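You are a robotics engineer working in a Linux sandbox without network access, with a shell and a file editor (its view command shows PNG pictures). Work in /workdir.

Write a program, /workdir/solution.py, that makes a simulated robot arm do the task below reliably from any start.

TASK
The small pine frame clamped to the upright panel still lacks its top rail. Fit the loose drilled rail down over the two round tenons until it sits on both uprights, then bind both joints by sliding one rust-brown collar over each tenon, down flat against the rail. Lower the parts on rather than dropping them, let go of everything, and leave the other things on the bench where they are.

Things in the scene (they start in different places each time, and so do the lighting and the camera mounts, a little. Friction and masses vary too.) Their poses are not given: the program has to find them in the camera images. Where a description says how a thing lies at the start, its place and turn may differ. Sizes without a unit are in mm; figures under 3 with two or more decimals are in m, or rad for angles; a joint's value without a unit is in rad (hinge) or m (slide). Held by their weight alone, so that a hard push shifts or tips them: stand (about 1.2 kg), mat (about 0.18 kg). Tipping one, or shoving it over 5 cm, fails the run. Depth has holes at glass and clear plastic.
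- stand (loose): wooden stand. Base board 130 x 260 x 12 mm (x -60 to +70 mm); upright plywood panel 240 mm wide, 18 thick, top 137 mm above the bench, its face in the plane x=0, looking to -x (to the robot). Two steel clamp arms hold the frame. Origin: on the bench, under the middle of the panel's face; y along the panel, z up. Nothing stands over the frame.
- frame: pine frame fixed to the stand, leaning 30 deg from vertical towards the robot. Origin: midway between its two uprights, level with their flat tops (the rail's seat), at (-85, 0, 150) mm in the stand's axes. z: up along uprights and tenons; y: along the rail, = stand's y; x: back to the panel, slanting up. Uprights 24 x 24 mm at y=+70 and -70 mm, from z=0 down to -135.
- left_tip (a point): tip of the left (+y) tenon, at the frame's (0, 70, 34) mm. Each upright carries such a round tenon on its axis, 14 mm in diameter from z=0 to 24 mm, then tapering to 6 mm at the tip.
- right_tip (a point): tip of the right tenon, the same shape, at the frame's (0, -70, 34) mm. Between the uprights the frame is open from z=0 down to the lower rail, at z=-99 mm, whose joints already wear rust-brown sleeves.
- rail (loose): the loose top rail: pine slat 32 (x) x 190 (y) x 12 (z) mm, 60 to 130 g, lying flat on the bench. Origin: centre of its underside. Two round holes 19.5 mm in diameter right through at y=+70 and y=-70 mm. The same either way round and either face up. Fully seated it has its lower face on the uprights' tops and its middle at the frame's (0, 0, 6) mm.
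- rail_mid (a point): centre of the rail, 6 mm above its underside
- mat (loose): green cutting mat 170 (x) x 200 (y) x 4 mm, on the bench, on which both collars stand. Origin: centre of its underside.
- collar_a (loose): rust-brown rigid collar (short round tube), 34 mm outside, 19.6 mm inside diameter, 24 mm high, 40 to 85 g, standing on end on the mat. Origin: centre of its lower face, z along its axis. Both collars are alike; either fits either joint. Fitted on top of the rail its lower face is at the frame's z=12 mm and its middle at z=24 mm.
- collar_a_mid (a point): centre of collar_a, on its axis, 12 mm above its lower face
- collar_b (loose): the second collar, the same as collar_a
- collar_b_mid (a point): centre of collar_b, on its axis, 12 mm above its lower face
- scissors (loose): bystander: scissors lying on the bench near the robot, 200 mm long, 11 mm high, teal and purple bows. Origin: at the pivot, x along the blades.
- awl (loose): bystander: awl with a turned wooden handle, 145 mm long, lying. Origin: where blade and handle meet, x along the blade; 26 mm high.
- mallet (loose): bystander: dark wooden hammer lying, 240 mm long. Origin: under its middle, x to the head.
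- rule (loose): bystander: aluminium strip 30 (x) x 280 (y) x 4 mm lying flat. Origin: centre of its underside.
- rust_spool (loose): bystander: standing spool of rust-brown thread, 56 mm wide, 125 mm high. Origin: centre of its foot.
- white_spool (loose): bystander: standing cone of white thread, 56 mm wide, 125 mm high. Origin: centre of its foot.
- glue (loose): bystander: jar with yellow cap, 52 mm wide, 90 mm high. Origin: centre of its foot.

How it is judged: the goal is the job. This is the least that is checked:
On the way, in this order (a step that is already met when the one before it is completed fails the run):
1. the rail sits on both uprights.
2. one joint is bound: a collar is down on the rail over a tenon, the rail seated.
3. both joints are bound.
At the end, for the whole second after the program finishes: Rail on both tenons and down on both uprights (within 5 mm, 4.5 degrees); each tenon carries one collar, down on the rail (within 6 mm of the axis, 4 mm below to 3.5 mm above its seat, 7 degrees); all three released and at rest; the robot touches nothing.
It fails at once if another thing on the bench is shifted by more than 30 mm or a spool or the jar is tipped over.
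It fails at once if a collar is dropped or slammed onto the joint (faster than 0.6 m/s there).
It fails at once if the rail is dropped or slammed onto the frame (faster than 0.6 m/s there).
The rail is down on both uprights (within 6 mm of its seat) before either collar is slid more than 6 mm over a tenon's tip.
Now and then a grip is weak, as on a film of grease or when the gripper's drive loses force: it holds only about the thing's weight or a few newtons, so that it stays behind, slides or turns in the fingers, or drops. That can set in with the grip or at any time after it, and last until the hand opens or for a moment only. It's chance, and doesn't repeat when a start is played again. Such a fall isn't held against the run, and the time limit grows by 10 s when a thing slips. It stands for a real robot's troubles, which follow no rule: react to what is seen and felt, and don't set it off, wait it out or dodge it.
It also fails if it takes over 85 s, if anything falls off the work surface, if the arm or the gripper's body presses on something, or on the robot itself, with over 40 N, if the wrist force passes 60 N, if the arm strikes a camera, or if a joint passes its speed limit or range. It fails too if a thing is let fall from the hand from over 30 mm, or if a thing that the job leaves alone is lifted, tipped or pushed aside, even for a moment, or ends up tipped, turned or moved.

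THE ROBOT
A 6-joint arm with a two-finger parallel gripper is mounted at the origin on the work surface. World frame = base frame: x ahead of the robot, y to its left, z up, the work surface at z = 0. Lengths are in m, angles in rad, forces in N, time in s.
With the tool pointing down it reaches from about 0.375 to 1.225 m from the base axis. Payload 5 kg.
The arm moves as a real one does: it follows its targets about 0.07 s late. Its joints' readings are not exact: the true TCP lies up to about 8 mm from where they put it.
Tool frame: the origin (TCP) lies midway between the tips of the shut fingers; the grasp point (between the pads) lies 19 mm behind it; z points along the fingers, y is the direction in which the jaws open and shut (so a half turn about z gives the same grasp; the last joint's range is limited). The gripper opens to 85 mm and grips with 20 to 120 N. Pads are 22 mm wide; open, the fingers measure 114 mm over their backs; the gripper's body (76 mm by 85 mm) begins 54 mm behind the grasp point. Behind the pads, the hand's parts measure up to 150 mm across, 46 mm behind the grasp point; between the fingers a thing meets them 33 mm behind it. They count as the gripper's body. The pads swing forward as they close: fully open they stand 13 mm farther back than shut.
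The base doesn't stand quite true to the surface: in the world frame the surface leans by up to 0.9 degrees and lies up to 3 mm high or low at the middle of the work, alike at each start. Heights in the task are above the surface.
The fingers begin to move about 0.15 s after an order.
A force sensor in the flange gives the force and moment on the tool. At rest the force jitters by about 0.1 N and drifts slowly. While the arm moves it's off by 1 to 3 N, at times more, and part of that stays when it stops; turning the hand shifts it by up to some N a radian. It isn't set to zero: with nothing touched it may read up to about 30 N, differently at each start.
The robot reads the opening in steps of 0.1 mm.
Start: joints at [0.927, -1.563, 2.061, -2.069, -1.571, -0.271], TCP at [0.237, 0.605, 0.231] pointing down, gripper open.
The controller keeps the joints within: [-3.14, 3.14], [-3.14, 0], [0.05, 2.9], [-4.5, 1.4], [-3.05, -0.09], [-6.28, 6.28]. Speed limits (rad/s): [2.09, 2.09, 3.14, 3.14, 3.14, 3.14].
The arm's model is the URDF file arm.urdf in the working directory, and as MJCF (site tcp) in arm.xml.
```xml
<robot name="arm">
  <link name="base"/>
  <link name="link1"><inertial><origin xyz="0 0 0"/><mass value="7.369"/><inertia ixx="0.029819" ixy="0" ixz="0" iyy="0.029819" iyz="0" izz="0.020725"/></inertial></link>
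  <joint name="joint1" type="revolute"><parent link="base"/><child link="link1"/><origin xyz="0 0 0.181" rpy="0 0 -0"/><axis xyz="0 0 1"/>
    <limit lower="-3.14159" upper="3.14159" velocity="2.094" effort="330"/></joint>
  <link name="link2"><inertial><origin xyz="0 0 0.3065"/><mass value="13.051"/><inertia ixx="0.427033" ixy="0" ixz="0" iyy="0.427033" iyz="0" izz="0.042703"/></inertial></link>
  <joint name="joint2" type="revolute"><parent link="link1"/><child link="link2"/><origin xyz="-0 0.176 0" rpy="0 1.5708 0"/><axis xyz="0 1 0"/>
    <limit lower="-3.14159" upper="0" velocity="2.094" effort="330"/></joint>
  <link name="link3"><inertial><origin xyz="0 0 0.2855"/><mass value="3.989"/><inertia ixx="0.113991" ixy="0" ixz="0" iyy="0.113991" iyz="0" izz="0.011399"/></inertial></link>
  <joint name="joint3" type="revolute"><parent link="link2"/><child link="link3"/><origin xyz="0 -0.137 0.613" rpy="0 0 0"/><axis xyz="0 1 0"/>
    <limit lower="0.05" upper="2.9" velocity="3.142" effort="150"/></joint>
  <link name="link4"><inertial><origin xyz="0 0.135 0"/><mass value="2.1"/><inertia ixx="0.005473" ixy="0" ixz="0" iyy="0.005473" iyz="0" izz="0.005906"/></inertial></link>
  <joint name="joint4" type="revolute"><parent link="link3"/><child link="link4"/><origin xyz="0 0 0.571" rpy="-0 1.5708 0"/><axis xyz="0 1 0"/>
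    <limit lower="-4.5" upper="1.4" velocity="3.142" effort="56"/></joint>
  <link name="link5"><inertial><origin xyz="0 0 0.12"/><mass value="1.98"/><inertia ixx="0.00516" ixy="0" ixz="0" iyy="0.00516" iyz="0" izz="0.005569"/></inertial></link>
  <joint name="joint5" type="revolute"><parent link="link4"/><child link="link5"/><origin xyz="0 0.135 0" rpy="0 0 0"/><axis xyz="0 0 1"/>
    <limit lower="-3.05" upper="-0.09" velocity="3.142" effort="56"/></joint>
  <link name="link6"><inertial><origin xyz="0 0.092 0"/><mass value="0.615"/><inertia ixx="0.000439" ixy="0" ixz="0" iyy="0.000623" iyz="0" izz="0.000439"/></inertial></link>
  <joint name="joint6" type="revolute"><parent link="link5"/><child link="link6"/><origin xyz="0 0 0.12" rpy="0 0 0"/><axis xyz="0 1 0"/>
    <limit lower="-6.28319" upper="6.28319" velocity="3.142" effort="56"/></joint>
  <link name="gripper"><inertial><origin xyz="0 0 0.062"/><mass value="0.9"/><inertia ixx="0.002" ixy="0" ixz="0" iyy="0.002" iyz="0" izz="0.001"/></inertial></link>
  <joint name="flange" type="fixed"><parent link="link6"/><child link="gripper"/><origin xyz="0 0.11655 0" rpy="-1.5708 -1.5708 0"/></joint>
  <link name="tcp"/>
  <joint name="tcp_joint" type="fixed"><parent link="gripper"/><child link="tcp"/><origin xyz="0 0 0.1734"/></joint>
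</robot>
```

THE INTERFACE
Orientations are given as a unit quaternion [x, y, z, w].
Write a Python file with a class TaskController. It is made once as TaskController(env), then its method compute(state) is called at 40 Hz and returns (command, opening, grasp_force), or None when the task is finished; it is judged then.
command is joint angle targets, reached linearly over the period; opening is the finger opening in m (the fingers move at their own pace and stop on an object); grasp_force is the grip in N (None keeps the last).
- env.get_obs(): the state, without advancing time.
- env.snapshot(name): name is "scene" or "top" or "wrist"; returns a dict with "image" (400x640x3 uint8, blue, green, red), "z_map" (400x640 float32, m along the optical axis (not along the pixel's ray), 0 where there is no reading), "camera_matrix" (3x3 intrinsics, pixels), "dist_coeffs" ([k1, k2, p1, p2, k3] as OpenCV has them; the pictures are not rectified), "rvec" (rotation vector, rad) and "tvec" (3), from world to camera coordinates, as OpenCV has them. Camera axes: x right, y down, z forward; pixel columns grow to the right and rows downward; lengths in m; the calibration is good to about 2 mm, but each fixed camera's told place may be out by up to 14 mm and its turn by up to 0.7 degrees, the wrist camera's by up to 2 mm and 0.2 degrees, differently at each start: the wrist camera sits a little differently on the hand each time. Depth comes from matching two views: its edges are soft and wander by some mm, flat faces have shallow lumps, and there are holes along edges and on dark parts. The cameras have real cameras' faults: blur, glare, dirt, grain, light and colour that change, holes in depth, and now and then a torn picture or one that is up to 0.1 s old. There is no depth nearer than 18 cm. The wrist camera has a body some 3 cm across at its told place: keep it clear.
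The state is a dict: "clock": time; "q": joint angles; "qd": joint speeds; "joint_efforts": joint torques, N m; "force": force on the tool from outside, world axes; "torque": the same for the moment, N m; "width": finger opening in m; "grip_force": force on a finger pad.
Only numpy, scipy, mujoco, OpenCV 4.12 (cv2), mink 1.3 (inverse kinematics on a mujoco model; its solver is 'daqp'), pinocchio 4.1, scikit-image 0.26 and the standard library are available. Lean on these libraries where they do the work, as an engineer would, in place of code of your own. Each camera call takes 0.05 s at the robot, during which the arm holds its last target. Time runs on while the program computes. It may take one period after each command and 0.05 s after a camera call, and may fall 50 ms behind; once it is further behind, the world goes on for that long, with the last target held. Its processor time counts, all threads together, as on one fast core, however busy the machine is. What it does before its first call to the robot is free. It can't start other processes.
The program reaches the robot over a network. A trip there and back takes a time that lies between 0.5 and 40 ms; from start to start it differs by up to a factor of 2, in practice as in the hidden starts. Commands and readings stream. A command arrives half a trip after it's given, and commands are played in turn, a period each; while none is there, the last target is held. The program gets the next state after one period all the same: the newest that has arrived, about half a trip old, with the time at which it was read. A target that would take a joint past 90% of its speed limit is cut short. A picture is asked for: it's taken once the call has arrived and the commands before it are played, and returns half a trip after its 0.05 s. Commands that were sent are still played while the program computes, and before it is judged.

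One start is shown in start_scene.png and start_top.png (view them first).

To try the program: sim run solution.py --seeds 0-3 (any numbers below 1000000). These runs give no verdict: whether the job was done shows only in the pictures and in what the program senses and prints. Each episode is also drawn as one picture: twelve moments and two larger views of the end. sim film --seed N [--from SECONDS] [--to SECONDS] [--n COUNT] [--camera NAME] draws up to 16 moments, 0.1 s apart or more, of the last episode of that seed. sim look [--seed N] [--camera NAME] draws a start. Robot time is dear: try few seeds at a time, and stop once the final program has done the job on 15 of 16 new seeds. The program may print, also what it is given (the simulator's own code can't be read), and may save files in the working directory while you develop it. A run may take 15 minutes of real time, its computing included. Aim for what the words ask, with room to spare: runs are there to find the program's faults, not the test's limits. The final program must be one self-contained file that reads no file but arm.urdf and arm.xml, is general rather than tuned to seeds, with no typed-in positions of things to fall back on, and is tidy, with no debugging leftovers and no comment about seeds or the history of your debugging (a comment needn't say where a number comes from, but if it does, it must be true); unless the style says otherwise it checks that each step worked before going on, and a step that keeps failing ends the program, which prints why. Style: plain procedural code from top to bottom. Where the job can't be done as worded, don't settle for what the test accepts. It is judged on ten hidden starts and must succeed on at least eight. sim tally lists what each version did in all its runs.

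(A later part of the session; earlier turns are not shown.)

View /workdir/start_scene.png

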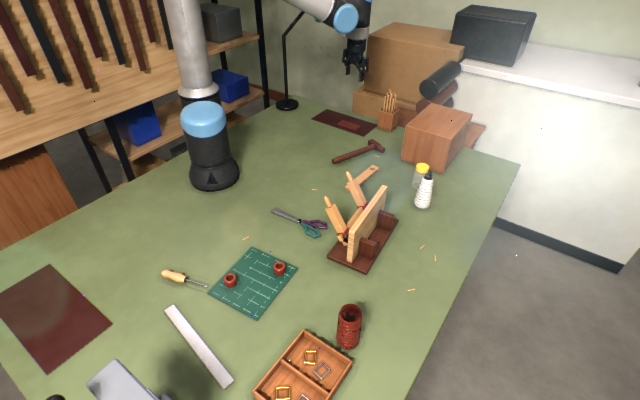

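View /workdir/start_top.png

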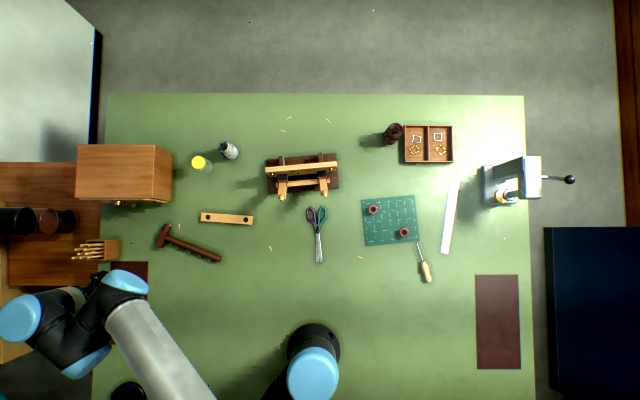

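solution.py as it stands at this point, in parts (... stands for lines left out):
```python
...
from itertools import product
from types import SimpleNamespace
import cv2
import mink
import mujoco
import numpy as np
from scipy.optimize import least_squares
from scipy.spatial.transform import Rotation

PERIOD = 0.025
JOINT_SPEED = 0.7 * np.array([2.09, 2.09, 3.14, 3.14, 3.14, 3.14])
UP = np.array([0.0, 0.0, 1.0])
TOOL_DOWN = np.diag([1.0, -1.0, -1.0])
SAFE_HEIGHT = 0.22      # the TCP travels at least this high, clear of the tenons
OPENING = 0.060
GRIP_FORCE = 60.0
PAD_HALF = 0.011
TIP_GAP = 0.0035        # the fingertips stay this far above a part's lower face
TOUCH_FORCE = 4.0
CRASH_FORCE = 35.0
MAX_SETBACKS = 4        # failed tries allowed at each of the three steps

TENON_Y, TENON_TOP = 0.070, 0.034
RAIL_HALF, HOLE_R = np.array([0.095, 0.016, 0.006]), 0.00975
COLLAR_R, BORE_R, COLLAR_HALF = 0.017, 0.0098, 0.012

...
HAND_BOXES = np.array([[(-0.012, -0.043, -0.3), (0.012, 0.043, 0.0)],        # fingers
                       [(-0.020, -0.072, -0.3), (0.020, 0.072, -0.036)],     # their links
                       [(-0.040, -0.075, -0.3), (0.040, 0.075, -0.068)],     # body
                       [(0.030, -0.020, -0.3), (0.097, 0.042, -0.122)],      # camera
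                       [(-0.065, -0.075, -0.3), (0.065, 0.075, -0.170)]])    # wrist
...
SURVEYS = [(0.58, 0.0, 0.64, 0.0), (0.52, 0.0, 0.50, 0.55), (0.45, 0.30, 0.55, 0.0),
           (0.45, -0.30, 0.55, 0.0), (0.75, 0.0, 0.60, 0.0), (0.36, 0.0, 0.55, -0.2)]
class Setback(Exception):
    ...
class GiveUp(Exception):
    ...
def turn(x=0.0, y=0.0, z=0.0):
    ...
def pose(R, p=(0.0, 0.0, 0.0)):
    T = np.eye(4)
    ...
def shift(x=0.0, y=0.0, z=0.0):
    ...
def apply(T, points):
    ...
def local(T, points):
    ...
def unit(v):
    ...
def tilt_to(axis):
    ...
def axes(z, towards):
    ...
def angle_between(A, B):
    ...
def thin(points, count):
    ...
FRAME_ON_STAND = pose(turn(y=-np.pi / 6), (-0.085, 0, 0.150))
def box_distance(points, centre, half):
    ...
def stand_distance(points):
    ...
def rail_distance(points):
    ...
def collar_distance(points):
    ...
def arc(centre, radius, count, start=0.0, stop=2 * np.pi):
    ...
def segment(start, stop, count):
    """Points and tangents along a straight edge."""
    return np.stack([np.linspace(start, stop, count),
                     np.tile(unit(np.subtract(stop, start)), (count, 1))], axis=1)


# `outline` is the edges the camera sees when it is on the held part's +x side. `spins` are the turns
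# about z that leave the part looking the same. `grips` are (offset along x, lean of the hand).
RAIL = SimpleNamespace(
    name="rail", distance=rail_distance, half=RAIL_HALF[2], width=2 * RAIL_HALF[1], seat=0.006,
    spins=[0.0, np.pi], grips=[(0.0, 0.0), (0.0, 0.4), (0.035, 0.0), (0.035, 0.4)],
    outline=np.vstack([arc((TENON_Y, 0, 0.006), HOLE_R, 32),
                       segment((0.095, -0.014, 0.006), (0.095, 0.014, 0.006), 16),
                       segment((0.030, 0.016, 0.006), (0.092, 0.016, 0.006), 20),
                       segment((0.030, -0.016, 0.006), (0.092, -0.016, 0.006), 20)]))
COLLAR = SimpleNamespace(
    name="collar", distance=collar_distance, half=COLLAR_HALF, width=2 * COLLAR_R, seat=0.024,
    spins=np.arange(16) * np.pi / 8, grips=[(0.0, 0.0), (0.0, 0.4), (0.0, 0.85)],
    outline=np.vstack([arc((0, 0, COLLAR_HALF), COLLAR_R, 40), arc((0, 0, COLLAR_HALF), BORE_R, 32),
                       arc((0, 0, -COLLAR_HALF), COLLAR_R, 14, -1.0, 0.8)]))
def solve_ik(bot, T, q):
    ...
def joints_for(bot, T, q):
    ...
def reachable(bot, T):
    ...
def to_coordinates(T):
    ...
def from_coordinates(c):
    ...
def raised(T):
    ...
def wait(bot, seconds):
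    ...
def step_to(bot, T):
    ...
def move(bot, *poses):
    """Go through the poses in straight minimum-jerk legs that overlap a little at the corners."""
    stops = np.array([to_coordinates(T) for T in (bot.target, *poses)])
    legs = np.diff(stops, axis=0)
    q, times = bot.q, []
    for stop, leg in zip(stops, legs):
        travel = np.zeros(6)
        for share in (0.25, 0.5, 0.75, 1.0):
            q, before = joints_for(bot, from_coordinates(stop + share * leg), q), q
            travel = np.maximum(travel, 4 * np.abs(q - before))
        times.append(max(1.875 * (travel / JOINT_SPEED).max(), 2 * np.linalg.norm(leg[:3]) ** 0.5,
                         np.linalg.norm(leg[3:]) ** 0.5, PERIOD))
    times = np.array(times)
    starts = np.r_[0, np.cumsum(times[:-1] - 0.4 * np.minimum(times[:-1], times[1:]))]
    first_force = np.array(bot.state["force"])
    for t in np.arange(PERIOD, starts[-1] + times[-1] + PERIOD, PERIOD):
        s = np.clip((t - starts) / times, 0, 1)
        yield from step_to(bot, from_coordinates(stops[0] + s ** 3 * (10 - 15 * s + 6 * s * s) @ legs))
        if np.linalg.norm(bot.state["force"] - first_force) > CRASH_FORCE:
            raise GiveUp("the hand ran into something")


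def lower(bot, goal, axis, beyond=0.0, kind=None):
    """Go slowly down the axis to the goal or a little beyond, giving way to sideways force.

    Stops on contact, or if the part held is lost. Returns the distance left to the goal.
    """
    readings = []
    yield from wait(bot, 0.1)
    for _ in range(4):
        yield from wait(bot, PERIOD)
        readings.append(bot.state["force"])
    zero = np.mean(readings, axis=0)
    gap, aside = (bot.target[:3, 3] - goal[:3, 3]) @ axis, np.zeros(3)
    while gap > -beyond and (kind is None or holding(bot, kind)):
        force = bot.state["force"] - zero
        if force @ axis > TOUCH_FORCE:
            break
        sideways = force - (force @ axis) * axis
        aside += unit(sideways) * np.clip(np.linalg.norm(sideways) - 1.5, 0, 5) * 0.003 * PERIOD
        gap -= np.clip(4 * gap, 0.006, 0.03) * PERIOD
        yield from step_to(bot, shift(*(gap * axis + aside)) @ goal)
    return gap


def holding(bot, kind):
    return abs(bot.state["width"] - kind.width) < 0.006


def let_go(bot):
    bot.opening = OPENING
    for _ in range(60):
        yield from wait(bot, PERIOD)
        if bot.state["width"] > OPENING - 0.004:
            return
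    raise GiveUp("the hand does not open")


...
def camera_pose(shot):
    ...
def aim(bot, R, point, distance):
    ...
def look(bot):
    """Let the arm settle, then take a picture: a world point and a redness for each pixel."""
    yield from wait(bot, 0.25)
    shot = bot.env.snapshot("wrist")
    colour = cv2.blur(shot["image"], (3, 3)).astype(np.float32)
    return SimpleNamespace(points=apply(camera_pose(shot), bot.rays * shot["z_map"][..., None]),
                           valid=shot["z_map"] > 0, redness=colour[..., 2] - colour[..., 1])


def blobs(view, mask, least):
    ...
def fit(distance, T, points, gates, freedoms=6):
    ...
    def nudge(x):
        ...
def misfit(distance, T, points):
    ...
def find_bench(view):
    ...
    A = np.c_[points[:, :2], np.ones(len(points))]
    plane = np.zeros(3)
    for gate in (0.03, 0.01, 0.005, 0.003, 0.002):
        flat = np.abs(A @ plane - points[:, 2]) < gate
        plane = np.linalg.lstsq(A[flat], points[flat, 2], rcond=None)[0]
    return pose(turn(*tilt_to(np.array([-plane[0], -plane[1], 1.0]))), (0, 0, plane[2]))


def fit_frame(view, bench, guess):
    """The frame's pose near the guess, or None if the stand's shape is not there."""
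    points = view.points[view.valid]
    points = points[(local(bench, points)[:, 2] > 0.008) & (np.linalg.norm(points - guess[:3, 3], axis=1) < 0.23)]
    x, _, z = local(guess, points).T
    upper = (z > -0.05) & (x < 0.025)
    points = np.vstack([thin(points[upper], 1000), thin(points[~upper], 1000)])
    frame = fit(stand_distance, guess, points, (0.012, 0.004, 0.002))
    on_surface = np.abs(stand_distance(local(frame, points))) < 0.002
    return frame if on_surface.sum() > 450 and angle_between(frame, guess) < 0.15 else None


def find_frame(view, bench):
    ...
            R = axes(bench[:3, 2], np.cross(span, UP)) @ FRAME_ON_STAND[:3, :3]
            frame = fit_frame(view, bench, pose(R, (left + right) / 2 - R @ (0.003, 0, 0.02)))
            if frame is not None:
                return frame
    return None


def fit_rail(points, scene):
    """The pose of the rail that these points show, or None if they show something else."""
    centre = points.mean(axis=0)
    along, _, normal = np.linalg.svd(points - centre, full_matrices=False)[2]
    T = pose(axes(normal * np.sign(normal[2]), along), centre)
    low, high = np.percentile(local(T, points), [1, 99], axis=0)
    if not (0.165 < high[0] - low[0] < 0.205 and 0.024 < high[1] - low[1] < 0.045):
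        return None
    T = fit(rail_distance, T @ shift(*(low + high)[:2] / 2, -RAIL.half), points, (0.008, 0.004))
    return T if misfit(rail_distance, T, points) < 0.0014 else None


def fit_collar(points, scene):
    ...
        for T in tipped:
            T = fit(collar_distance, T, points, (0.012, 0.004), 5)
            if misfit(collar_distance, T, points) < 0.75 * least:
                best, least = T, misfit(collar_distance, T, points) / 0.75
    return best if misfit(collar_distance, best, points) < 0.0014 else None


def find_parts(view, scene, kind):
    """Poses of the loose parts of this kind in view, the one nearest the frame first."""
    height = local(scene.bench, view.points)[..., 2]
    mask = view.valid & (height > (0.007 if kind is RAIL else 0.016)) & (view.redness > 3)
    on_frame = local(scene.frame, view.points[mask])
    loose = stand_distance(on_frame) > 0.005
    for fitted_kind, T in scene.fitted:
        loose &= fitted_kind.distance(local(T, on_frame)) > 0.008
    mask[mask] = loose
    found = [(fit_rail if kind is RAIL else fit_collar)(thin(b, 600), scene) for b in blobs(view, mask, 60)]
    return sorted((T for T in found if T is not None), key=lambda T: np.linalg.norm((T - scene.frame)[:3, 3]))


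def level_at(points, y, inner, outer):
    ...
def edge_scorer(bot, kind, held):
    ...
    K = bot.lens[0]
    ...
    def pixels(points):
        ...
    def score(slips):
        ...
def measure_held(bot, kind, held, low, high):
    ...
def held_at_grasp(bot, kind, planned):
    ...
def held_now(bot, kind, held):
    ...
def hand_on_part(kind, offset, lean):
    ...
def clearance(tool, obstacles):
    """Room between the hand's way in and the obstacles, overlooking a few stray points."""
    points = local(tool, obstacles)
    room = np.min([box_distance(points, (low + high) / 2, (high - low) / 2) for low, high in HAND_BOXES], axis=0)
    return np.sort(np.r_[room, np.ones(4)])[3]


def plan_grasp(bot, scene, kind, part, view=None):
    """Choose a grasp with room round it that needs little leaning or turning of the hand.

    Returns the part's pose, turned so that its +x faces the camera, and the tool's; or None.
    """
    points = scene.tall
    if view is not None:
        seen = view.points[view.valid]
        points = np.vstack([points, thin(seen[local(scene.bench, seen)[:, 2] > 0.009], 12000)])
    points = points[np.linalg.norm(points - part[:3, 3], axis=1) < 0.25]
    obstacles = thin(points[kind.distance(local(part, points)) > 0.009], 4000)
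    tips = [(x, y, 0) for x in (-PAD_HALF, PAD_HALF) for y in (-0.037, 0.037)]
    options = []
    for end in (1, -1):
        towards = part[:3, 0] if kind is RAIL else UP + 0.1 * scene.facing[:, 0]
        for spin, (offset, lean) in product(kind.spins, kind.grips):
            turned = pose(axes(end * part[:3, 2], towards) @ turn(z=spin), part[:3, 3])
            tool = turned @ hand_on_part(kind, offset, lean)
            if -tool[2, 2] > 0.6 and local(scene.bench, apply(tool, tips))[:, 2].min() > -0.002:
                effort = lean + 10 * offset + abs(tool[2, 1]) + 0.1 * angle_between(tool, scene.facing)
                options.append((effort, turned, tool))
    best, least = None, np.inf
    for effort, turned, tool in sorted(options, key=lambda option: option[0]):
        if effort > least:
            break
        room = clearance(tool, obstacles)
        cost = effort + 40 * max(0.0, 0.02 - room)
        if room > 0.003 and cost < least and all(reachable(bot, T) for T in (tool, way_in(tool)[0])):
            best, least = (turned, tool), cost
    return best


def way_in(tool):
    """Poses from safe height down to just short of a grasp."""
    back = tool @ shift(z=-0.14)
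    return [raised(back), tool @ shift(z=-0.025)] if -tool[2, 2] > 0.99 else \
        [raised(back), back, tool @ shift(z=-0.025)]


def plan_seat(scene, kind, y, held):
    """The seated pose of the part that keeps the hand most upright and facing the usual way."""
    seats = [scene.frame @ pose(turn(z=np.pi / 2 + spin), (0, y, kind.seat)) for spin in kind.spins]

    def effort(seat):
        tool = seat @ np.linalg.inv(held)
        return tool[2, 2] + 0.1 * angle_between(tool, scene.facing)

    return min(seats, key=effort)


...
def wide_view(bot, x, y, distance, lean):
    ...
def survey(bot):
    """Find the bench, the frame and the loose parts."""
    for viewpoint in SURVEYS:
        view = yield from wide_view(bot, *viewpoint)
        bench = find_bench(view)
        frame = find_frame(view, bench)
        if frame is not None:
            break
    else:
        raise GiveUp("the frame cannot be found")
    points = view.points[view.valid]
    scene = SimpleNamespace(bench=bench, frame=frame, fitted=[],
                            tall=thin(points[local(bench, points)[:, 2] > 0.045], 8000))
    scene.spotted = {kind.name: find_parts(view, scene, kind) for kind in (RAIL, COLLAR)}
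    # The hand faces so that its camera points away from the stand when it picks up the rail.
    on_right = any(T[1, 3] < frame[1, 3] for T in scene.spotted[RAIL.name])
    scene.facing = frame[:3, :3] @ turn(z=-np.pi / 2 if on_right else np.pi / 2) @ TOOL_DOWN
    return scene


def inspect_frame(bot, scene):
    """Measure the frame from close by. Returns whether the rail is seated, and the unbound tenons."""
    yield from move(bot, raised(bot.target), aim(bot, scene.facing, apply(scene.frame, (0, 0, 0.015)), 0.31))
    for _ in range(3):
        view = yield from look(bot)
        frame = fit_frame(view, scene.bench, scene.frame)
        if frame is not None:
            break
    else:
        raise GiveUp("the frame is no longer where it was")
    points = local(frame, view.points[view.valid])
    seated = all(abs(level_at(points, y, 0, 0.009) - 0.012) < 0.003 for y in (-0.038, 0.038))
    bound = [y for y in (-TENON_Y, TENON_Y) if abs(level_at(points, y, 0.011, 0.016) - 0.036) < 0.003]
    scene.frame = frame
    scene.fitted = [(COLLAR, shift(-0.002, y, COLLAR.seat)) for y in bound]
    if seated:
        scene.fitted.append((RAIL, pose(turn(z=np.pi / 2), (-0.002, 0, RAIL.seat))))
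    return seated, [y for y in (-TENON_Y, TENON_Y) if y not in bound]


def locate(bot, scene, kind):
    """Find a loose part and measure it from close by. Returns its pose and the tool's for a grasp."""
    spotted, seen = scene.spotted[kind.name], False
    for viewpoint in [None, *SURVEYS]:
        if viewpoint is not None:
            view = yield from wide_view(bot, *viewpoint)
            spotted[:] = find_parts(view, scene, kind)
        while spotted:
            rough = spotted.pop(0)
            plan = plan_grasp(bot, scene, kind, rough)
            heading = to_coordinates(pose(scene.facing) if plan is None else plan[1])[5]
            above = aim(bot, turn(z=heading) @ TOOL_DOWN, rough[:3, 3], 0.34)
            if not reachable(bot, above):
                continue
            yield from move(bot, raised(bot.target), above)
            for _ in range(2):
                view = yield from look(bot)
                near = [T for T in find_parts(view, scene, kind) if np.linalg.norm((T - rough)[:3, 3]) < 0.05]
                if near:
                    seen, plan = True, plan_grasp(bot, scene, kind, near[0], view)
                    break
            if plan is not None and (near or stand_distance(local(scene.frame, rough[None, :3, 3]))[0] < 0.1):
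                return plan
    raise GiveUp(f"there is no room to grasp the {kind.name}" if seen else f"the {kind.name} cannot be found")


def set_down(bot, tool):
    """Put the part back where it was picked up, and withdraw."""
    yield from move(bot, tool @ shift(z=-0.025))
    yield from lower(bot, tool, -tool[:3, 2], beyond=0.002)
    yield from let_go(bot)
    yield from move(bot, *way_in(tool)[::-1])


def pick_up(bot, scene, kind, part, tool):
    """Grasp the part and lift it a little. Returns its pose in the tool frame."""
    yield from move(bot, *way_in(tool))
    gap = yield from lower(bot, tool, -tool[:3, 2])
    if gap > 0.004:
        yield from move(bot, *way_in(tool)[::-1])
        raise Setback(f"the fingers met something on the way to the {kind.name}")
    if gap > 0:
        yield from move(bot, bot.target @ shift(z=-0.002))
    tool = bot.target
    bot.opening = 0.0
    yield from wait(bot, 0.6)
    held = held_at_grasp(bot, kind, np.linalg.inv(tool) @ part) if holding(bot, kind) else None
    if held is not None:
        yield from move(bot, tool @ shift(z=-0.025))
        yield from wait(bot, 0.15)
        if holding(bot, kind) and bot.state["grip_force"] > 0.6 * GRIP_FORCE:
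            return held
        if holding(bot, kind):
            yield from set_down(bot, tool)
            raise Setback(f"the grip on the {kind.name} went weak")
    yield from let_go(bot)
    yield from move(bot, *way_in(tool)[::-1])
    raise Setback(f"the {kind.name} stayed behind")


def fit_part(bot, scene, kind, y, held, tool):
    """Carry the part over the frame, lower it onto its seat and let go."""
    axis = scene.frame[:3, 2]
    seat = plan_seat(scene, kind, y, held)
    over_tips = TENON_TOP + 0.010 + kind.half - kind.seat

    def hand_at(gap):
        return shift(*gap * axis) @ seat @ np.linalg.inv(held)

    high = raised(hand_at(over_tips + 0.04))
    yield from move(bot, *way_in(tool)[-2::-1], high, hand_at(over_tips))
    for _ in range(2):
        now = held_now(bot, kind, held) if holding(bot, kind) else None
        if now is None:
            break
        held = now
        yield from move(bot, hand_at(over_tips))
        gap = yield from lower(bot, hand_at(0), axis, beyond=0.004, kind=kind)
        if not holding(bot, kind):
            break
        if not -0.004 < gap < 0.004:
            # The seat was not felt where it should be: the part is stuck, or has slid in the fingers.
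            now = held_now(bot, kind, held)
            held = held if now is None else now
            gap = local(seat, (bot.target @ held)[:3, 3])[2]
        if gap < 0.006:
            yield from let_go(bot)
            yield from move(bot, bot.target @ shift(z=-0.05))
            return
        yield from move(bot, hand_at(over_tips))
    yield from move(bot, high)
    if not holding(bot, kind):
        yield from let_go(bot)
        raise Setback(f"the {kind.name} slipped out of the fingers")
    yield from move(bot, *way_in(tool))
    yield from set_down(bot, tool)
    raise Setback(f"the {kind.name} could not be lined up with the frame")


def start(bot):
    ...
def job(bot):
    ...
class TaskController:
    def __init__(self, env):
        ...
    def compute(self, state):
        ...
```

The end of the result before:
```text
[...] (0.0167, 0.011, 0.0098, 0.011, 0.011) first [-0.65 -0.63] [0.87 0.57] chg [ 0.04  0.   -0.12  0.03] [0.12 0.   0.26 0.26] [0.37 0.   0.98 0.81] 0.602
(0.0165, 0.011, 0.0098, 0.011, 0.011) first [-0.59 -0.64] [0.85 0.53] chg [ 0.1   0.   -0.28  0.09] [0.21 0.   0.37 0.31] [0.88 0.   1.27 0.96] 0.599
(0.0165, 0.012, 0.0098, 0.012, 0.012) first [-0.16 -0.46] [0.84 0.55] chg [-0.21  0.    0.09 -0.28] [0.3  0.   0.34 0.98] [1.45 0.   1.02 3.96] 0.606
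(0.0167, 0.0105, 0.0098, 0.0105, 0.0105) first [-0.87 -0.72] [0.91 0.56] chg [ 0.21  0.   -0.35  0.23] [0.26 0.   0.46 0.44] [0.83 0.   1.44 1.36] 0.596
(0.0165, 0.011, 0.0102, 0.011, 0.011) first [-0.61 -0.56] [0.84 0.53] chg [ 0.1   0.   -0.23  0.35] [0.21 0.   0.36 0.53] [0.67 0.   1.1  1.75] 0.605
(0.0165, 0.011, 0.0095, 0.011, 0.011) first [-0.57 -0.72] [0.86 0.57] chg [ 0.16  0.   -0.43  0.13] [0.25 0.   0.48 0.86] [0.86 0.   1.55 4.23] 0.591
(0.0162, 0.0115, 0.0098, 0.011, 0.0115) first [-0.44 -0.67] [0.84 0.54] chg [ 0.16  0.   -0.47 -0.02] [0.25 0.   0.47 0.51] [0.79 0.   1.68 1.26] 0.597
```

```bash
cd /workdir; python3 - <<'E'
s=open('/workdir/solution.py').read()
def rep(a,b):
    global s
    assert s.count(a)==1,(s.count(a),a); s=s.replace(a,b)
rep('''    outline=np.vstack([arc((0, 0, COLLAR_HALF), COLLAR_R, 40), arc((0, 0, COLLAR_HALF), BORE_R, 32),
                       arc((0, 0, -COLLAR_HALF), COLLAR_R, 14, -1.0, 0.8)]))''','''    outline=np.vstack([arc((0, 0, 0.011), 0.0167, 40),      # the rims are rounded, so they look a little small
                       arc((0, 0, 0.011), BORE_R, 32),
                       arc((0, 0, -0.011), 0.0167, 14, -1.0, 0.8)]))''')
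rep('''    first_force = np.array(bot.state["force"])
''','''    first_force, pressing = np.array(bot.state["force"]), 0
''')
rep('''        if np.linalg.norm(bot.state["force"] - first_force) > CRASH_FORCE:
''','''        pressing = pressing + 1 if np.linalg.norm(bot.state["force"] - first_force) > CRASH_FORCE else 0
        if pressing > 2:
''')
rep("CRASH_FORCE = 35.0","CRASH_FORCE = 30.0")
rep('''def let_go(bot):''','''def hand_empty(bot):
    return bot.state["width"] < 0.005


def let_go(bot):''')
rep('''        if holding(bot, kind):
            yield from set_down(bot, tool)''','''        if not hand_empty(bot):
            yield from set_down(bot, tool)''')
rep('''    yield from move(bot, high)
    if not holding(bot, kind):''','''    yield from move(bot, high)
    if hand_empty(bot):''')
rep('''def plan_grasp(bot, scene, kind, part, view=None):''','''def plan_grasp(bot, scene, view, kind, part):''')
rep('''    points = scene.tall
    if view is not None:
        seen = view.points[view.valid]
        points = np.vstack([points, thin(seen[local(scene.bench, seen)[:, 2] > 0.009], 12000)])
''','''    points = np.vstack([scene.tall, thin(standing_out(view, scene.bench, 0.009), 12000)])
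''')
rep("0.02 - room","0.015 - room")
rep('''def fit_frame(view, bench, guess):''','''def standing_out(view, bench, height):
    """The points that lie more than this high above the bench."""
    points = view.points[view.valid]
    return points[local(bench, points)[:, 2] > height]


def fit_frame(view, bench, guess):''')
rep('''    points = view.points[view.valid]
    points = points[(local(bench, points)[:, 2] > 0.008) & (np.linalg.norm(points - guess[:3, 3], axis=1) < 0.23)]
''','''    points = standing_out(view, bench, 0.008)
    points = points[np.linalg.norm(points - guess[:3, 3], axis=1) < 0.23]
''')
rep('''    points = view.points[view.valid]
    scene = SimpleNamespace(bench=bench, frame=frame, fitted=[],
                            tall=thin(points[local(bench, points)[:, 2] > 0.045], 8000))
''','''    scene = SimpleNamespace(bench=bench, frame=frame, fitted=[], tall=thin(standing_out(view, bench, 0.045), 8000))
''')
rep("    scene.frame = frame\n","    scene.frame, scene.frame_view = frame, view\n")
a=s.index('def locate('); b=s.index('def set_down(')
s=s[:a]+'''def close_look(bot, scene, view, kind, rough):
    """Measure a part from above, with the hand already turned for it. Returns a grasp, or None."""
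    grasp = plan_grasp(bot, scene, view, kind, rough)
    heading = to_coordinates(pose(scene.facing) if grasp is None else grasp[1])[5]
    above = aim(bot, turn(z=heading) @ TOOL_DOWN, rough[:3, 3], 0.34)
    if not reachable(bot, above):
        return None
    yield from move(bot, raised(bot.target), above)
    for _ in range(2):
        view = yield from look(bot)
        for part in find_parts(view, scene, kind):
            if np.linalg.norm((part - rough)[:3, 3]) < 0.05:
                return plan_grasp(bot, scene, view, kind, part)
    # From above, the leaning frame hides what lies under it; there the earlier sighting has to do.
    x, y, _ = np.abs((rough - scene.frame)[:3, 3])
    return grasp if x < 0.07 and y < 0.13 else None


def locate(bot, scene, kind):
    """Find a loose part: first where one was last seen, then all over the bench. Returns a grasp."""
    spotted, view = scene.spotted[kind.name], scene.frame_view
    for viewpoint in [None, *SURVEYS]:
        if viewpoint is not None:
            view = yield from wide_view(bot, *viewpoint)
            spotted[:] = find_parts(view, scene, kind)
        while spotted:
            grasp = yield from close_look(bot, scene, view, kind, spotted.pop(0))
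            if grasp is not None:
                return grasp
    raise GiveUp(f"no loose {kind.name} can be found that the hand has room to grasp")


'''+s[b:]
open('/workdir/solution.py','w').write(s)
E
cat > dev/drop.py <<'E'


_Rec = TaskController
class TaskController:
    def __init__(s, env):
        s.c = _Rec(env); r = np.random.default_rng(); s.n = int(r.choice(DROP_N)); s.delay = r.uniform(*DROP_T); s.k = 0; s.prev = 1; s.t0 = None
        print('DROP grip', s.n, 'after', round(s.delay, 2))
    def compute(s, st):
        r = s.c.compute(st)
        if r is None: return r
        if r[1] == 0 and s.prev != 0:
            s.k += 1
            if s.k == s.n: s.t0 = st['clock'] + s.delay
        s.prev = r[1]
        if s.t0 and s.t0 < st['clock'] < s.t0 + .25 and r[1] == 0: return r[0], .037, r[2]
        return r
_wrap('find_parts', lambda r, v, sc, k: print('  found', k.name, [((local(sc.bench, T[:3, 3]) * 1e3).round().tolist(), round(float(np.degrees(np.arccos(min(1, abs(T[2, 2])))))))  for T in r]))
_wrap('plan_grasp', lambda r, *a: print('  grasp', None if r is None else to_coordinates(r[1]).round(2)))
E
cat > dev/rundrop.sh <<'E'
cd /workdir; (cat solution.py dev/tail.py; echo "DROP_N=$2; DROP_T=$3"; cat dev/drop.py) > dev/recdrop.py; sim run dev/recdrop.py --seeds $1
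E
bash dev/rundrop.sh 20-23 "[1,2,3]" "(1.6,2.9)"
```

```text
seed 20: ran (51.17 s, 0.15 s of it while the program computed)
  peaks (forces smoothed over 0.04 s; joint_speed as a share of its limit): {'wrist_N': 10.45, 'joint_speed': 0.71}
  printed:
    LOG data/r_222906901721.pkl
    DROP grip 1 after 1.78
      found rail [([507.0, 251.0, 6.0], 1)]
      found collar [([474.0, -272.0, 14.0], 1), ([395.0, -389.0, 15.0], 1)]
       frame [509.2 -15.6 143.8] (False, [-0.07, 0.07])
      grasp [0.51 0.25 0.   0.01 0.02 1.46]
      found rail [([508.0, 249.0, 6.0], 2)]
      grasp [0.51 0.25 0.   0.   0.03 1.46]
    
      9.5 lower gap -0.1 aside 0.0 w 59.9 g 0   slip [1.7, -0.5, 0.0, 0.0]12.1 s: the rail stayed behind
      grasp [0.51 0.25 0.   0.   0.03 1.46]
      found rail [([508.0, 249.0, 6.0], 1)]
      grasp [0.51 0.25 0.   0.   0.01 1.46]
    
      15.3 lower gap -0.1 aside 0.0 w 59.9 g 0   slip [1.6, -0.5, 0.0, 0.0]17.9 s: the rail stayed behind
      grasp [0.51 0.25 0.   0.   0.01 1.46]
      found rail [([508.0, 248.0, 6.0], 1)]
      grasp [0.51 0.25 0.   0.   0.01 1.46]
    
      21.2 lower gap -0.1 aside 0.0 w 59.9 g 0   slip [2.0, -0.5, 0.0, 0.0]   slip [-0.0, 0.0, -1.1, 1.1]
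      26.5 lower gap 1.7 aside 0.0 w 30.2 g 60   frame [510. -16. 144.] (True, [-0.07, 0.07])
    28.4 s: rail fitted
      grasp [ 0.47 -0.27  0.    0.01  0.02  1.74]
      found collar [([474.0, -268.0, 15.0], 1), ([396.0, -384.0, 15.0], 1)]
      grasp [ 0.47 -0.27  0.    0.01  0.02  1.74]
    
      32.4 lower gap -0.1 aside 0.0 w 59.9 g 0   slip [0.5, -0.1, 0.0, 0.0]   slip [1.0, 0.0, -2.3, 0.8]
      36.6 lower gap 2.3 aside 0.0 w 31.4 g 60   frame [510.5 -15.5 143.9] (True, [0.07])
    38.5 s: collar fitted
      grasp [ 0.39 -0.39  0.    0.01  0.02  1.74]
      found collar [([396.0, -383.0, 14.0], 1)]
      grasp [ 0.4  -0.38  0.    0.01  0.02  1.35]
    
      42.8 lower gap -0.1 aside 0.0 w 59.9 g 0   slip [1.1, -0.7, 0.0, 0.0]   slip [-0.0, 0.0, 0.0, 0.0]
      47.8 lower gap 0.9 aside 0.0 w 32.4 g 60   frame [511.  -15.9 144.1] (True, [])
    49.7 s: collar fitted
    Done: the rail is seated and both joints are bound.
    EVENTS [(('weak', 10.18, 31.8), ('end', 10.62, 0.0)), (('weak', 16.03, 31.7), ('end', 16.48, 0.0))]
seed 21: ran (35.97 s, 0.09 s of it while the program computed)
  peaks (forces smoothed over 0.04 s; joint_speed as a share of its limit): {'wrist_N': 10.41, 'joint_speed': 0.71}
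  printed:
    LOG data/r_222906833121.pkl
    DROP grip 2 after 2.74
      found rail [([495.0, 236.0, 6.0], 0)]
      found collar [([525.0, -194.0, 15.0], 1), ([425.0, -255.0, 15.0], 1)]
       frame [569.9  59.2 145.1] (False, [-0.07, 0.07])
      grasp [0.5  0.24 0.   0.   0.   1.51]
      found rail [([732.0, 44.0, 63.0], 47), ([497.0, 237.0, 6.0], 1)]
      grasp [0.5  0.24 0.   0.   0.01 1.52]
    
      7.5 lower gap -0.1 aside 0.0 w 59.9 g 0   slip [0.4, 0.0, 0.0, 0.0]   slip [0.7, 0.0, 1.4, -1.7]
      12.6 lower gap -0.2 aside 0.0 w 30.0 g 60   frame [569.7  58.6 145. ] (True, [-0.07, 0.07])
    14.5 s: rail fitted
      grasp [ 0.53 -0.19  0.    0.    0.02  1.55]
      found collar [([524.0, -189.0, 14.0], 1), ([425.0, -251.0, 14.0], 1)]
      grasp [ 0.52 -0.19  0.    0.    0.02  1.55]
    
      18.5 lower gap -0.1 aside 0.0 w 59.9 g 0   slip [0.0, -0.4, 0.0, 0.0]   slip [-0.1, 0.0, 1.7, 0.5]
      21.8 lower gap 29.0 aside 0.0 w 27.4 g 0   frame [569.8  59.  144.9] (True, [0.07])
    23.6 s: collar fitted
      grasp [ 0.43 -0.25  0.    0.    0.02  1.55]
      found collar [([425.0, -249.0, 13.0], 1)]
      grasp [ 0.42 -0.25  0.    0.    0.02  1.55]
    
      27.8 lower gap -0.1 aside 0.0 w 59.9 g 0   slip [0.0, -0.2, 0.0, 0.0]   slip [0.1, 0.0, 0.0, 0.0]
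      32.7 lower gap 0.9 aside 0.0 w 31.8 g 60   frame [570.3  59.4 144.9] (True, [])
    34.6 s: collar fitted
    Done: the rail is seated and both joints are bound.
    EVENTS [(('weak', 21.71, 34.6), ('end', 22.18, 0.0))]
seed 22: ran (43.32 s, 0.12 s of it while the program computed)
  peaks (forces smoothed over 0.04 s; joint_speed as a share of its limit): {'wrist_N': 41.98, 'joint_speed': 0.71}
  printed:
    LOG data/r_222906832946.pkl
    DROP grip 3 after 2.58
      found rail [([477.0, 232.0, 6.0], 1)]
      found collar [([544.0, -194.0, 15.0], 1), ([471.0, -300.0, 15.0], 1)]
       frame [586.7 -11.8 142.8] (False, [-0.07, 0.07])
      grasp [ 0.48  0.23  0.   -0.01 -0.01  1.27]
      found rail [([478.0, 231.0, 6.0], 1)]
      grasp [0.48 0.23 0.   0.   0.01 1.27]
    
      8.3 lower gap -0.1 aside 0.0 w 59.9 g 0   slip [0.7, -0.3, 0.0, 0.0]   slip [0.6, 0.0, 0.8, -1.2]
      13.5 lower gap -0.2 aside 0.0 w 30.2 g 60   frame [586.9 -12.4 143.2] (True, [-0.07, 0.07])
    15.5 s: rail fitted
      grasp [ 0.54 -0.19  0.    0.01  0.01  0.58]
      found collar [([543.0, -190.0, 15.0], 1), ([470.0, -297.0, 15.0], 1)]
      grasp [ 0.54 -0.19  0.    0.01  0.01  0.58]
    
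      19.5 lower gap -0.1 aside 0.0 w 59.9 g 0   slip [-1.0, -0.4, 0.0, 0.0]
      21.0 lower gap 19.7 aside 0.0 w -0.0 g 322.5 s: the grip on the collar went weak
      grasp [ 0.54 -0.19  0.    0.01  0.01  0.58]
      found collar [([541.0, -192.0, 15.0], 1), ([470.0, -297.0, 15.0], 1)]
      grasp [ 0.54 -0.19  0.    0.01  0.01  0.58]
    
      25.8 lower gap -0.1 aside 0.0 w 59.9 g 0   slip [-0.2, -0.3, 0.0, 0.0]   slip [3.1, 0.0, 19.7, 0.6]
      29.3 lower gap 32.0 aside 0.0 w 0.0 g 0   frame [586.7 -11.8 142.9] (True, [0.07])
    31.1 s: collar fitted
      grasp [ 0.47 -0.3   0.    0.01  0.01  1.76]
      found collar [([471.0, -296.0, 15.0], 1)]
      grasp [ 0.47 -0.3   0.    0.01  0.01  1.76]
    
      35.1 lower gap -0.1 aside 0.0 w 59.9 g 0   slip [-0.6, 0.2, 0.0, 0.0]   slip [0.0, 0.0, 0.0, 0.0]
      39.9 lower gap 0.3 aside 0.0 w 31.4 g 60   frame [587.2 -12.3 143. ] (True, [])
    41.9 s: collar fitted
    Done: the rail is seated and both joints are bound.
    EVENTS [(('weak', 20.07, 33.6), ('end', 20.99, -0.0)), (('weak', 28.87, 27.4), ('end', 29.64, 0.0))]
seed 23: ran (43.98 s, 0.15 s of it while the program computed)
  peaks (forces smoothed over 0.04 s; joint_speed as a share of its limit): {'wrist_N': 9.73, 'joint_speed': 0.71}
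  printed:
    LOG data/r_222906832816.pkl
    DROP grip 3 after 2.29
      found rail [([514.0, -316.0, 6.0], 1)]
      found collar [([449.0, 279.0, 14.0], 1), ([552.0, 372.0, 16.0], 1)]
       frame [573.2  62.2 146.7] (False, [-0.07, 0.07])
      grasp [ 0.51 -0.32  0.    0.01  0.02 -1.55]
      found rail [([517.0, -312.0, 4.0], 1)]
      grasp [ 0.52 -0.31 -0.    0.01  0.02 -1.55]
    
      8.3 lower gap -0.1 aside 0.0 w 59.9 g 0   slip [-0.8, 0.3, 0.0, 0.0]   slip [0.1, 0.0, -0.9, 0.8]
      13.5 lower gap 1.3 aside 0.0 w 29.9 g 60   frame [573.8  62.3 146.9] (True, [-0.07, 0.07])
    15.4 s: rail fitted
      grasp [ 0.45  0.28  0.01  0.01  0.02 -1.53]
      found collar [([451.0, 278.0, 15.0], 1), ([554.0, 372.0, 16.0], 1)]
      grasp [ 0.45  0.28  0.01  0.01  0.02 -1.53]
    
      19.3 lower gap -0.1 aside 0.0 w 59.9 g 0   slip [-0.7, -0.6, 0.0, 0.0]   slip [-0.0, 0.0, 0.0, 0.0]
      24.0 lower gap -0.0 aside 0.0 w 31.8 g 60   frame [574.1  62.6 146.8] (True, [0.07])
    25.9 s: collar fitted
      grasp [ 0.55  0.37  0.01  0.01  0.02 -1.53]
      found collar [([555.0, 372.0, 17.0], 1)]
      grasp [ 0.56  0.37  0.01  0.01  0.02 -0.74]
    
      30.3 lower gap -0.1 aside 0.0 w 59.9 g 0   slip [-1.2, -0.3, 0.0, 0.0]32.8 s: the collar stayed behind
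      grasp [ 0.56  0.37  0.01  0.01  0.02 -0.74]
      found collar [([555.0, 372.0, 17.0], 1)]
      grasp [ 0.55  0.37  0.01  0.01  0.02 -0.74]
    
      36.1 lower gap -0.1 aside 0.0 w 59.9 g 0   slip [-1.0, -0.3, 0.0, 0.0]   slip [-0.2, 0.0, -0.3, 0.0]
      40.7 lower gap 0.6 aside 0.0 w 31.2 g 60   frame [574.4  62.3 146.8] (True, [])
    42.6 s: collar fitted
    Done: the rail is seated and both joints are bound.
    EVENTS [(('weak', 30.94, 32.6), ('end', 31.39, 0.7))]
seed 20 drawn, picture: /workdir/pics/film_23_20.png
seed 21 drawn, picture: /workdir/pics/film_23_21.png
seed 22 drawn, picture: /workdir/pics/film_23_22.png
seed 23 drawn, picture: /workdir/pics/film_23_23.png
4 run
```

```bash
cd /workdir; python3 - <<'E'
s=open('/workdir/solution.py').read()
def rep(a,b):
    global s
    assert s.count(a)==1,(s.count(a),a); s=s.replace(a,b)
a=s.index('def lower('); b=s.index('def holding(')
s=s[:a]+'''def lower(bot, goal, axis, beyond=0.0):
    """Go slowly down the axis to the goal or a little beyond, giving way to sideways force.

    Stops on contact, or if the fingers close on nothing. Returns the distance left to the goal.
    """
    readings = []
    yield from wait(bot, 0.1)
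    for _ in range(4):
        yield from wait(bot, PERIOD)
        readings.append(bot.state["force"])
    zero, width = np.mean(readings, axis=0), bot.state["width"]
    gap, aside = (bot.target[:3, 3] - goal[:3, 3]) @ axis, np.zeros(3)
    while gap > -beyond and bot.state["width"] > width - 0.004 and not hand_empty(bot):
        force, speed = bot.state["force"] - zero, np.clip(4 * gap, 0.006, 0.027)
        if force @ axis > TOUCH_FORCE:
            yield from step_to(bot, shift(*speed * LAG * axis) @ bot.target)    # take back the overrun
            break
        sideways = force - (force @ axis) * axis
        aside += unit(sideways) * np.clip(np.linalg.norm(sideways) - 1.5, 0, 5) * 0.003 * PERIOD
        gap -= speed * PERIOD
        yield from step_to(bot, shift(*(gap * axis + aside)) @ goal)
    return gap


'''+s[b:]
rep("PERIOD = 0.025\n","PERIOD = 0.025\nLAG = 0.1               # s from a command to feeling its effect\n")
rep("beyond=0.004, kind=kind)","beyond=0.004)")
rep('''    return SimpleNamespace(points=apply(camera_pose(shot), bot.rays * shot["z_map"][..., None]),
''','''    camera = camera_pose(shot)
    return SimpleNamespace(eye=camera[:3, 3], points=apply(camera, bot.rays * shot["z_map"][..., None]),
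''')
rep("def fit_rail(points, scene):","def fit_rail(points, eye):")
rep('''    T = pose(axes(normal * np.sign(normal[2]), along), centre)
''','''    if abs(normal @ unit(eye - centre)) < 0.4:
        return None     # seen edge on: the smear behind a step in depth
    T = pose(axes(normal * np.sign(normal[2]), along), centre)
''')
rep('''    found = [(fit_rail if kind is RAIL else fit_collar)(thin(b, 600), scene) for b in blobs(view, mask, 60)]
''','''    patches = [thin(b, 600) for b in blobs(view, mask, 60)]
    found = [fit_rail(b, view.eye) if kind is RAIL else fit_collar(b, scene) for b in patches]
''')
rep('''    yield from move(bot, tool @ shift(z=-0.025))
    yield from lower(bot, tool, -tool[:3, 2], beyond=0.002)''','''    yield from lower(bot, tool, -tool[:3, 2], beyond=0.002)''')
rep('''"""Put the part back where it was picked up, and withdraw."""''','''"""From just above, put the part back where it was picked up, and withdraw."""''')
rep('''        yield from move(bot, tool @ shift(z=-0.025))
        yield from wait(bot, 0.15)''','''        yield from move(bot, way_in(tool)[-1])
        yield from wait(bot, 0.15)''')
rep("tool @ shift(z=-0.025)] if","tool @ shift(z=-0.03)] if")
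a=s.index('def way_in('); b=s.index('def plan_seat(')
s=s[:a]+'''def way_in(tool):
    """Poses from safe height down to just short of a grasp."""
    back, short = tool @ shift(z=-0.14), tool @ shift(z=-0.028)
    return [raised(back), short] if -tool[2, 2] > 0.99 else [raised(back), back, short]


'''+s[b:]
open('/workdir/solution.py','w').write(s)
E
python3 - <<'E'
s=open('/workdir/dev/drop.py').read()
s=s.replace('''        if r[1] == 0 and s.prev != 0:
            s.k += 1
            if s.k == s.n: s.t0 = st['clock'] + s.delay
        s.prev = r[1]
''','''        if len(_CARRY) >= s.n: s.t0 = _CARRY[s.n - 1] + s.delay
''')
s+='''
_CARRY = []
_fp = fit_part
def fit_part(bot, *a):
    _CARRY.append(bot.state['clock']); yield from _fp(bot, *a)
'''
open('/workdir/dev/drop.py','w').write(s)
E
bash dev/rundrop.sh 24-27 "[1,2,3]" "(0.6,1.5)"
```

```text
seed 24: ran (51.15 s, 0.15 s of it while the program computed)
  peaks (forces smoothed over 0.04 s; joint_speed as a share of its limit): {'wrist_N': 9.67, 'joint_speed': 0.71}
  printed:
    LOG data/r_223050787884.pkl
    DROP grip 2 after 1.15
      found rail [([473.0, -280.0, 5.0], 1)]
      found collar [([476.0, 272.0, 15.0], 1), ([573.0, 365.0, 15.0], 1)]
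       frame [ 6.004e+02 -3.000e-01  1.441e+02] (False, [-0.07, 0.07])
      grasp [ 0.47 -0.28 -0.    0.02 -0.   -1.15]
      found rail [([474.0, -278.0, 6.0], 1)]
      grasp [ 0.47 -0.28 -0.    0.01  0.01 -1.15]
    
      8.2 lower gap -0.0 aside 0.0 w 59.9 g 0   slip [-0.5, -2.1, 0.0, 0.0]   slip [0.2, 0.0, -0.8, 0.9]
      14.3 lower gap -4.1 aside 0.0 w 31.5 g 19   slip [0.8, 0.0, -1.6, 4.3]   frame [ 6.003e+02 -6.000e-01  1.442e+02] (True, [-0.07, 0.07])
    16.3 s: rail fitted
      grasp [ 0.48  0.27  0.    0.01  0.02 -1.49]
      found collar [([479.0, 265.0, 16.0], 1), ([575.0, 360.0, 16.0], 1)]
      grasp [ 0.48  0.27  0.01  0.01  0.02 -1.49]
    
      20.4 lower gap -0.0 aside 0.0 w 59.9 g 0   slip [-2.6, -2.1, 0.0, 0.0]   frame [ 6.003e+02 -4.000e-01  1.441e+02] (True, [-0.07, 0.07])
    25.5 s: the collar slipped out of the fingers
      grasp [ 0.57  0.36  0.    0.01  0.02 -0.71]
      found collar [([576.0, 361.0, 17.0], 1), ([282.0, 369.0, 8.0], 85)]
      grasp [ 0.58  0.36  0.01  0.01  0.02 -0.71]
    
      29.9 lower gap -0.0 aside 0.0 w 59.9 g 0   slip [-2.2, -1.8, 0.0, 0.0]   slip [0.2, 0.0, -0.9, 0.7]
      35.0 lower gap 1.2 aside 0.6 w 32.1 g 60   frame [ 6.006e+02 -2.000e-01  1.442e+02] (True, [0.07])
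    37.0 s: collar fitted
      found collar [([510.0, -173.0, 11.0], 1)]
      grasp [ 0.51 -0.17 -0.    0.01  0.02 -1.49]
      found collar [([511.0, -173.0, 12.0], 1)]
      grasp [ 0.51 -0.17 -0.    0.01  0.02 -1.49]
    
      43.1 lower gap -0.0 aside 0.0 w 59.9 g 0   slip [-3.4, -2.0, 0.0, 0.0]   slip [-0.3, 0.0, 0.0, 0.6]
      47.9 lower gap 0.3 aside 0.6 w 32.1 g 60   frame [ 6.007e+02 -3.000e-01  1.442e+02] (True, [])
    49.8 s: collar fitted
    Done: the rail is seated and both joints are bound.
    EVENTS [(('weak', 11.07, 31.2), ('end', 14.3, 31.5)), (('weak', 23.2, 34.6), ('end', 23.95, 0.0))]
seed 25: ran (58.67 s, 0.12 s of it while the program computed)
  peaks (forces smoothed over 0.04 s; joint_speed as a share of its limit): {'wrist_N': 8.7, 'joint_speed': 0.71}
  printed:
    LOG data/r_223050787342.pkl
    DROP grip 2 after 0.9
      found rail [([510.0, -358.0, 5.0], 1)]
      found collar [([464.0, 224.0, 14.0], 1), ([530.0, 351.0, 15.0], 1)]
       frame [582.8 -38.4 145.1] (False, [-0.07, 0.07])
      grasp [ 0.51 -0.36 -0.    0.01  0.   -1.23]
      found rail [([512.0, -354.0, 6.0], 1)]
      grasp [ 0.51 -0.35 -0.    0.01  0.01 -1.22]
    
      8.1 lower gap -0.0 aside 0.0 w 59.9 g 0   slip [-0.5, -1.7, 0.0, 0.0]   slip [0.1, 0.0, -1.1, 0.6]
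      13.3 lower gap 1.4 aside 0.6 w 30.0 g 60   frame [583.1 -38.4 145.1] (True, [-0.07, 0.07])
    15.2 s: rail fitted
      grasp [ 0.46  0.22  0.01  0.01  0.01 -1.39]
      found collar [([467.0, 221.0, 16.0], 1), ([535.0, 347.0, 15.0], 1), ([288.0, 387.0, 6.0], 84)]
      grasp [ 0.47  0.22  0.01  0.01  0.01 -1.39]
    
      19.4 lower gap -0.0 aside 0.0 w 59.9 g 0   slip [-2.8, -2.1, 0.0, 0.0]   frame [583.2 -38.6 145.1] (True, [-0.07, 0.07])
    24.4 s: the collar slipped out of the fingers
      grasp [ 0.53  0.35  0.01  0.01  0.01 -1.39]
      found collar [([536.0, 346.0, 16.0], 1)]
      grasp [ 0.54  0.35  0.01  0.01  0.01 -1.39]
    
      29.0 lower gap -0.0 aside 0.0 w 59.9 g 0   slip [-2.4, -2.1, 0.0, 0.0]31.6 s: the collar stayed behind
      grasp [ 0.54  0.35  0.01  0.01  0.01 -1.39]
      found collar [([540.0, 348.0, 16.0], 1)]
      grasp [ 0.54  0.35  0.01  0.01  0.01 -1.39]
    
      35.0 lower gap -0.0 aside 0.0 w 59.9 g 0   slip [-1.1, -1.9, 0.0, 0.0]   slip [-0.1, 0.0, -0.3, 0.4]
      40.3 lower gap 0.6 aside 0.6 w 31.2 g 60   frame [583.2 -38.4 145. ] (True, [0.07])
    42.3 s: collar fitted
      found collar [([504.0, -45.0, 10.0], 1)]
      grasp [ 0.51 -0.04  0.    0.22 -0.32 -2.57]
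      found collar [([506.0, -47.0, 12.0], 1)]
      grasp [ 0.51 -0.05  0.    0.22 -0.32 -2.57]
    
      49.4 lower gap -0.0 aside 0.0 w 59.9 g 0   slip [-4.0, -1.6, 0.0, 0.0]   slip [0.2, 0.0, 1.0, 3.0]
      55.0 lower gap 1.3 aside 0.6 w 31.4 g 60   frame [583.3 -38.9 144.7] (True, [])
    57.3 s: collar fitted
    Done: the rail is seated and both joints are bound.
    EVENTS [(('weak', 21.87, 34.6), ('end', 22.84, 0.0)), (('weak', 29.7, 32.4), ('end', 30.18, 0.1))]
seed 26: ran (59.23 s, 0.3 s of it while the program computed)
  peaks (forces smoothed over 0.04 s; joint_speed as a share of its limit): {'wrist_N': 10.55, 'joint_speed': 0.71}
  printed:
    LOG data/r_223050904463.pkl
    DROP grip 3 after 0.91
      found rail [([466.0, 225.0, 6.0], 1)]
      found collar [([589.0, -257.0, 14.0], 1), ([481.0, -355.0, 14.0], 1)]
       frame [601.2 -61.2 142.8] (False, [-0.07, 0.07])
      grasp [ 0.47  0.23  0.    0.   -0.01  1.2 ]
      found rail [([467.0, 220.0, 5.0], 1)]
      grasp [0.47 0.22 0.   0.01 0.02 1.21]
    
      8.7 lower gap -0.0 aside 0.0 w 59.9 g 0   slip [2.0, -0.9, 0.0, 0.0]   slip [0.2, 0.0, -0.4, 0.8]
      14.1 lower gap 0.5 aside 0.6 w 30.2 g 60   frame [601.5 -61.2 142.6] (True, [-0.07, 0.07])
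    16.0 s: rail fitted
      grasp [ 0.59 -0.26 -0.    0.01  0.02  2.19]
      found collar [([592.0, -256.0, 17.0], 1), ([485.0, -355.0, 16.0], 1)]
      grasp [ 0.59 -0.26  0.    0.01  0.02  1.01]
    
      20.5 lower gap -0.0 aside 0.0 w 59.9 g 0   slip [0.1, -1.3, 0.0, 0.0]   slip [-0.0, 0.0, 0.0, 0.0]
      25.1 lower gap 0.7 aside 0.6 w 32.4 g 60   frame [601.7 -60.8 142.6] (True, [0.07])
    26.9 s: collar fitted
      grasp [ 0.48 -0.36  0.    0.01  0.02  1.8 ]
      found collar [([485.0, -354.0, 15.0], 1)]
      grasp [ 0.48 -0.35  0.    0.01  0.02  1.8 ]
    
      31.1 lower gap -0.0 aside 0.0 w 59.9 g 0   slip [0.2, -1.0, 0.0, 0.0]   frame [601.8 -61.1 143. ] (True, [0.07])
    36.2 s: the collar slipped out of the fingers
      found collar [([491.0, -61.0, 11.0], 1)]
      grasp [ 0.49 -0.06 -0.    0.01  0.02  2.58]
      found collar [([495.0, -62.0, 12.0], 1)]
      grasp [ 0.5  -0.06 -0.    0.01  0.02 -2.92]
    
      48.3 lower gap -0.0 aside 0.0 w 59.9 g 0   slip [-1.4, -1.0, 0.0, 0.0]   slip [-0.0, 0.0, 0.0, 0.0]
      55.9 lower gap 0.4 aside 0.6 w 32.4 g 60   frame [601.7 -60.8 142.7] (True, [])
    57.8 s: collar fitted
    Done: the rail is seated and both joints are bound.
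    EVENTS [(('weak', 33.62, 34.6), ('end', 34.67, 0.0))]
seed 27: ran (58.25 s, 0.22 s of it while the program computed)
  peaks (forces smoothed over 0.04 s; joint_speed as a share of its limit): {'wrist_N': 10.69, 'joint_speed': 0.71}
  printed:
    LOG data/r_223050873503.pkl
    DROP grip 2 after 1.14
      found rail [([451.0, -219.0, 6.0], 0)]
      found collar [([448.0, 238.0, 15.0], 1), ([549.0, 319.0, 15.0], 1)]
       frame [593.7 -39.2 142. ] (False, [-0.07, 0.07])
      grasp [ 0.45 -0.22 -0.   -0.    0.   -1.82]
      found rail [([449.0, -211.0, 5.0], 1)]
      grasp [ 0.45 -0.21 -0.    0.01  0.01 -1.82]
    
      7.8 lower gap -0.0 aside 0.0 w 59.9 g 0   slip [-1.5, 0.5, 0.0, 0.0]   slip [-0.1, 0.0, -0.9, 0.9]
      12.8 lower gap 1.3 aside 0.6 w 30.2 g 60   frame [594.  -38.9 141.9] (True, [-0.07, 0.07])
    14.8 s: rail fitted
      grasp [ 0.45  0.24  0.    0.    0.02 -1.8 ]
      found collar [([449.0, 239.0, 16.0], 1), ([548.0, 320.0, 17.0], 1)]
      grasp [ 0.45  0.24  0.    0.    0.02 -1.8 ]
    
      18.9 lower gap -0.0 aside 0.0 w 59.9 g 0   slip [-1.4, 0.1, 0.0, 0.0]   frame [594.1 -39.1 142.1] (True, [-0.07, 0.07])
    24.0 s: the collar slipped out of the fingers
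      grasp [ 0.55  0.32  0.    0.    0.02 -1.8 ]
      found collar [([549.0, 320.0, 18.0], 1)]
      grasp [ 0.55  0.32  0.01  0.    0.02 -1.8 ]
    
      28.4 lower gap -0.0 aside 0.0 w 59.9 g 0   slip [-0.9, 0.7, 0.0, 0.0]   slip [-0.0, 0.0, 0.0, 0.0]
      33.5 lower gap 0.3 aside 0.6 w 31.4 g 60   frame [594.  -38.9 142. ] (True, [0.07])
    35.5 s: collar fitted
      found collar []
      found collar [([549.0, -126.0, 9.0], 1)]
      grasp [ 0.55 -0.12 -0.    0.33 -0.22 -2.2 ]
      found collar [([544.0, -122.0, 12.0], 1)]
      grasp [ 0.55 -0.12  0.    0.21 -0.33 -2.59]
    
      49.2 lower gap -0.0 aside 0.0 w 59.9 g 0   slip [-3.6, 0.8, 0.0, 0.0]   slip [0.2, 0.0, 0.0, 0.1]
      54.5 lower gap 1.6 aside 0.6 w 31.5 g 60   frame [594.4 -39.7 141.9] (True, [])
    56.8 s: collar fitted
    Done: the rail is seated and both joints are bound.
    EVENTS [(('weak', 21.64, 34.6), ('end', 22.47, 0.0))]
seed 24 drawn, picture: /workdir/pics/film_27_24.png
seed 25 drawn, picture: /workdir/pics/film_27_25.png
seed 26 drawn, picture: /workdir/pics/film_27_26.png
seed 27 drawn, picture: /workdir/pics/film_27_27.png
4 run
```

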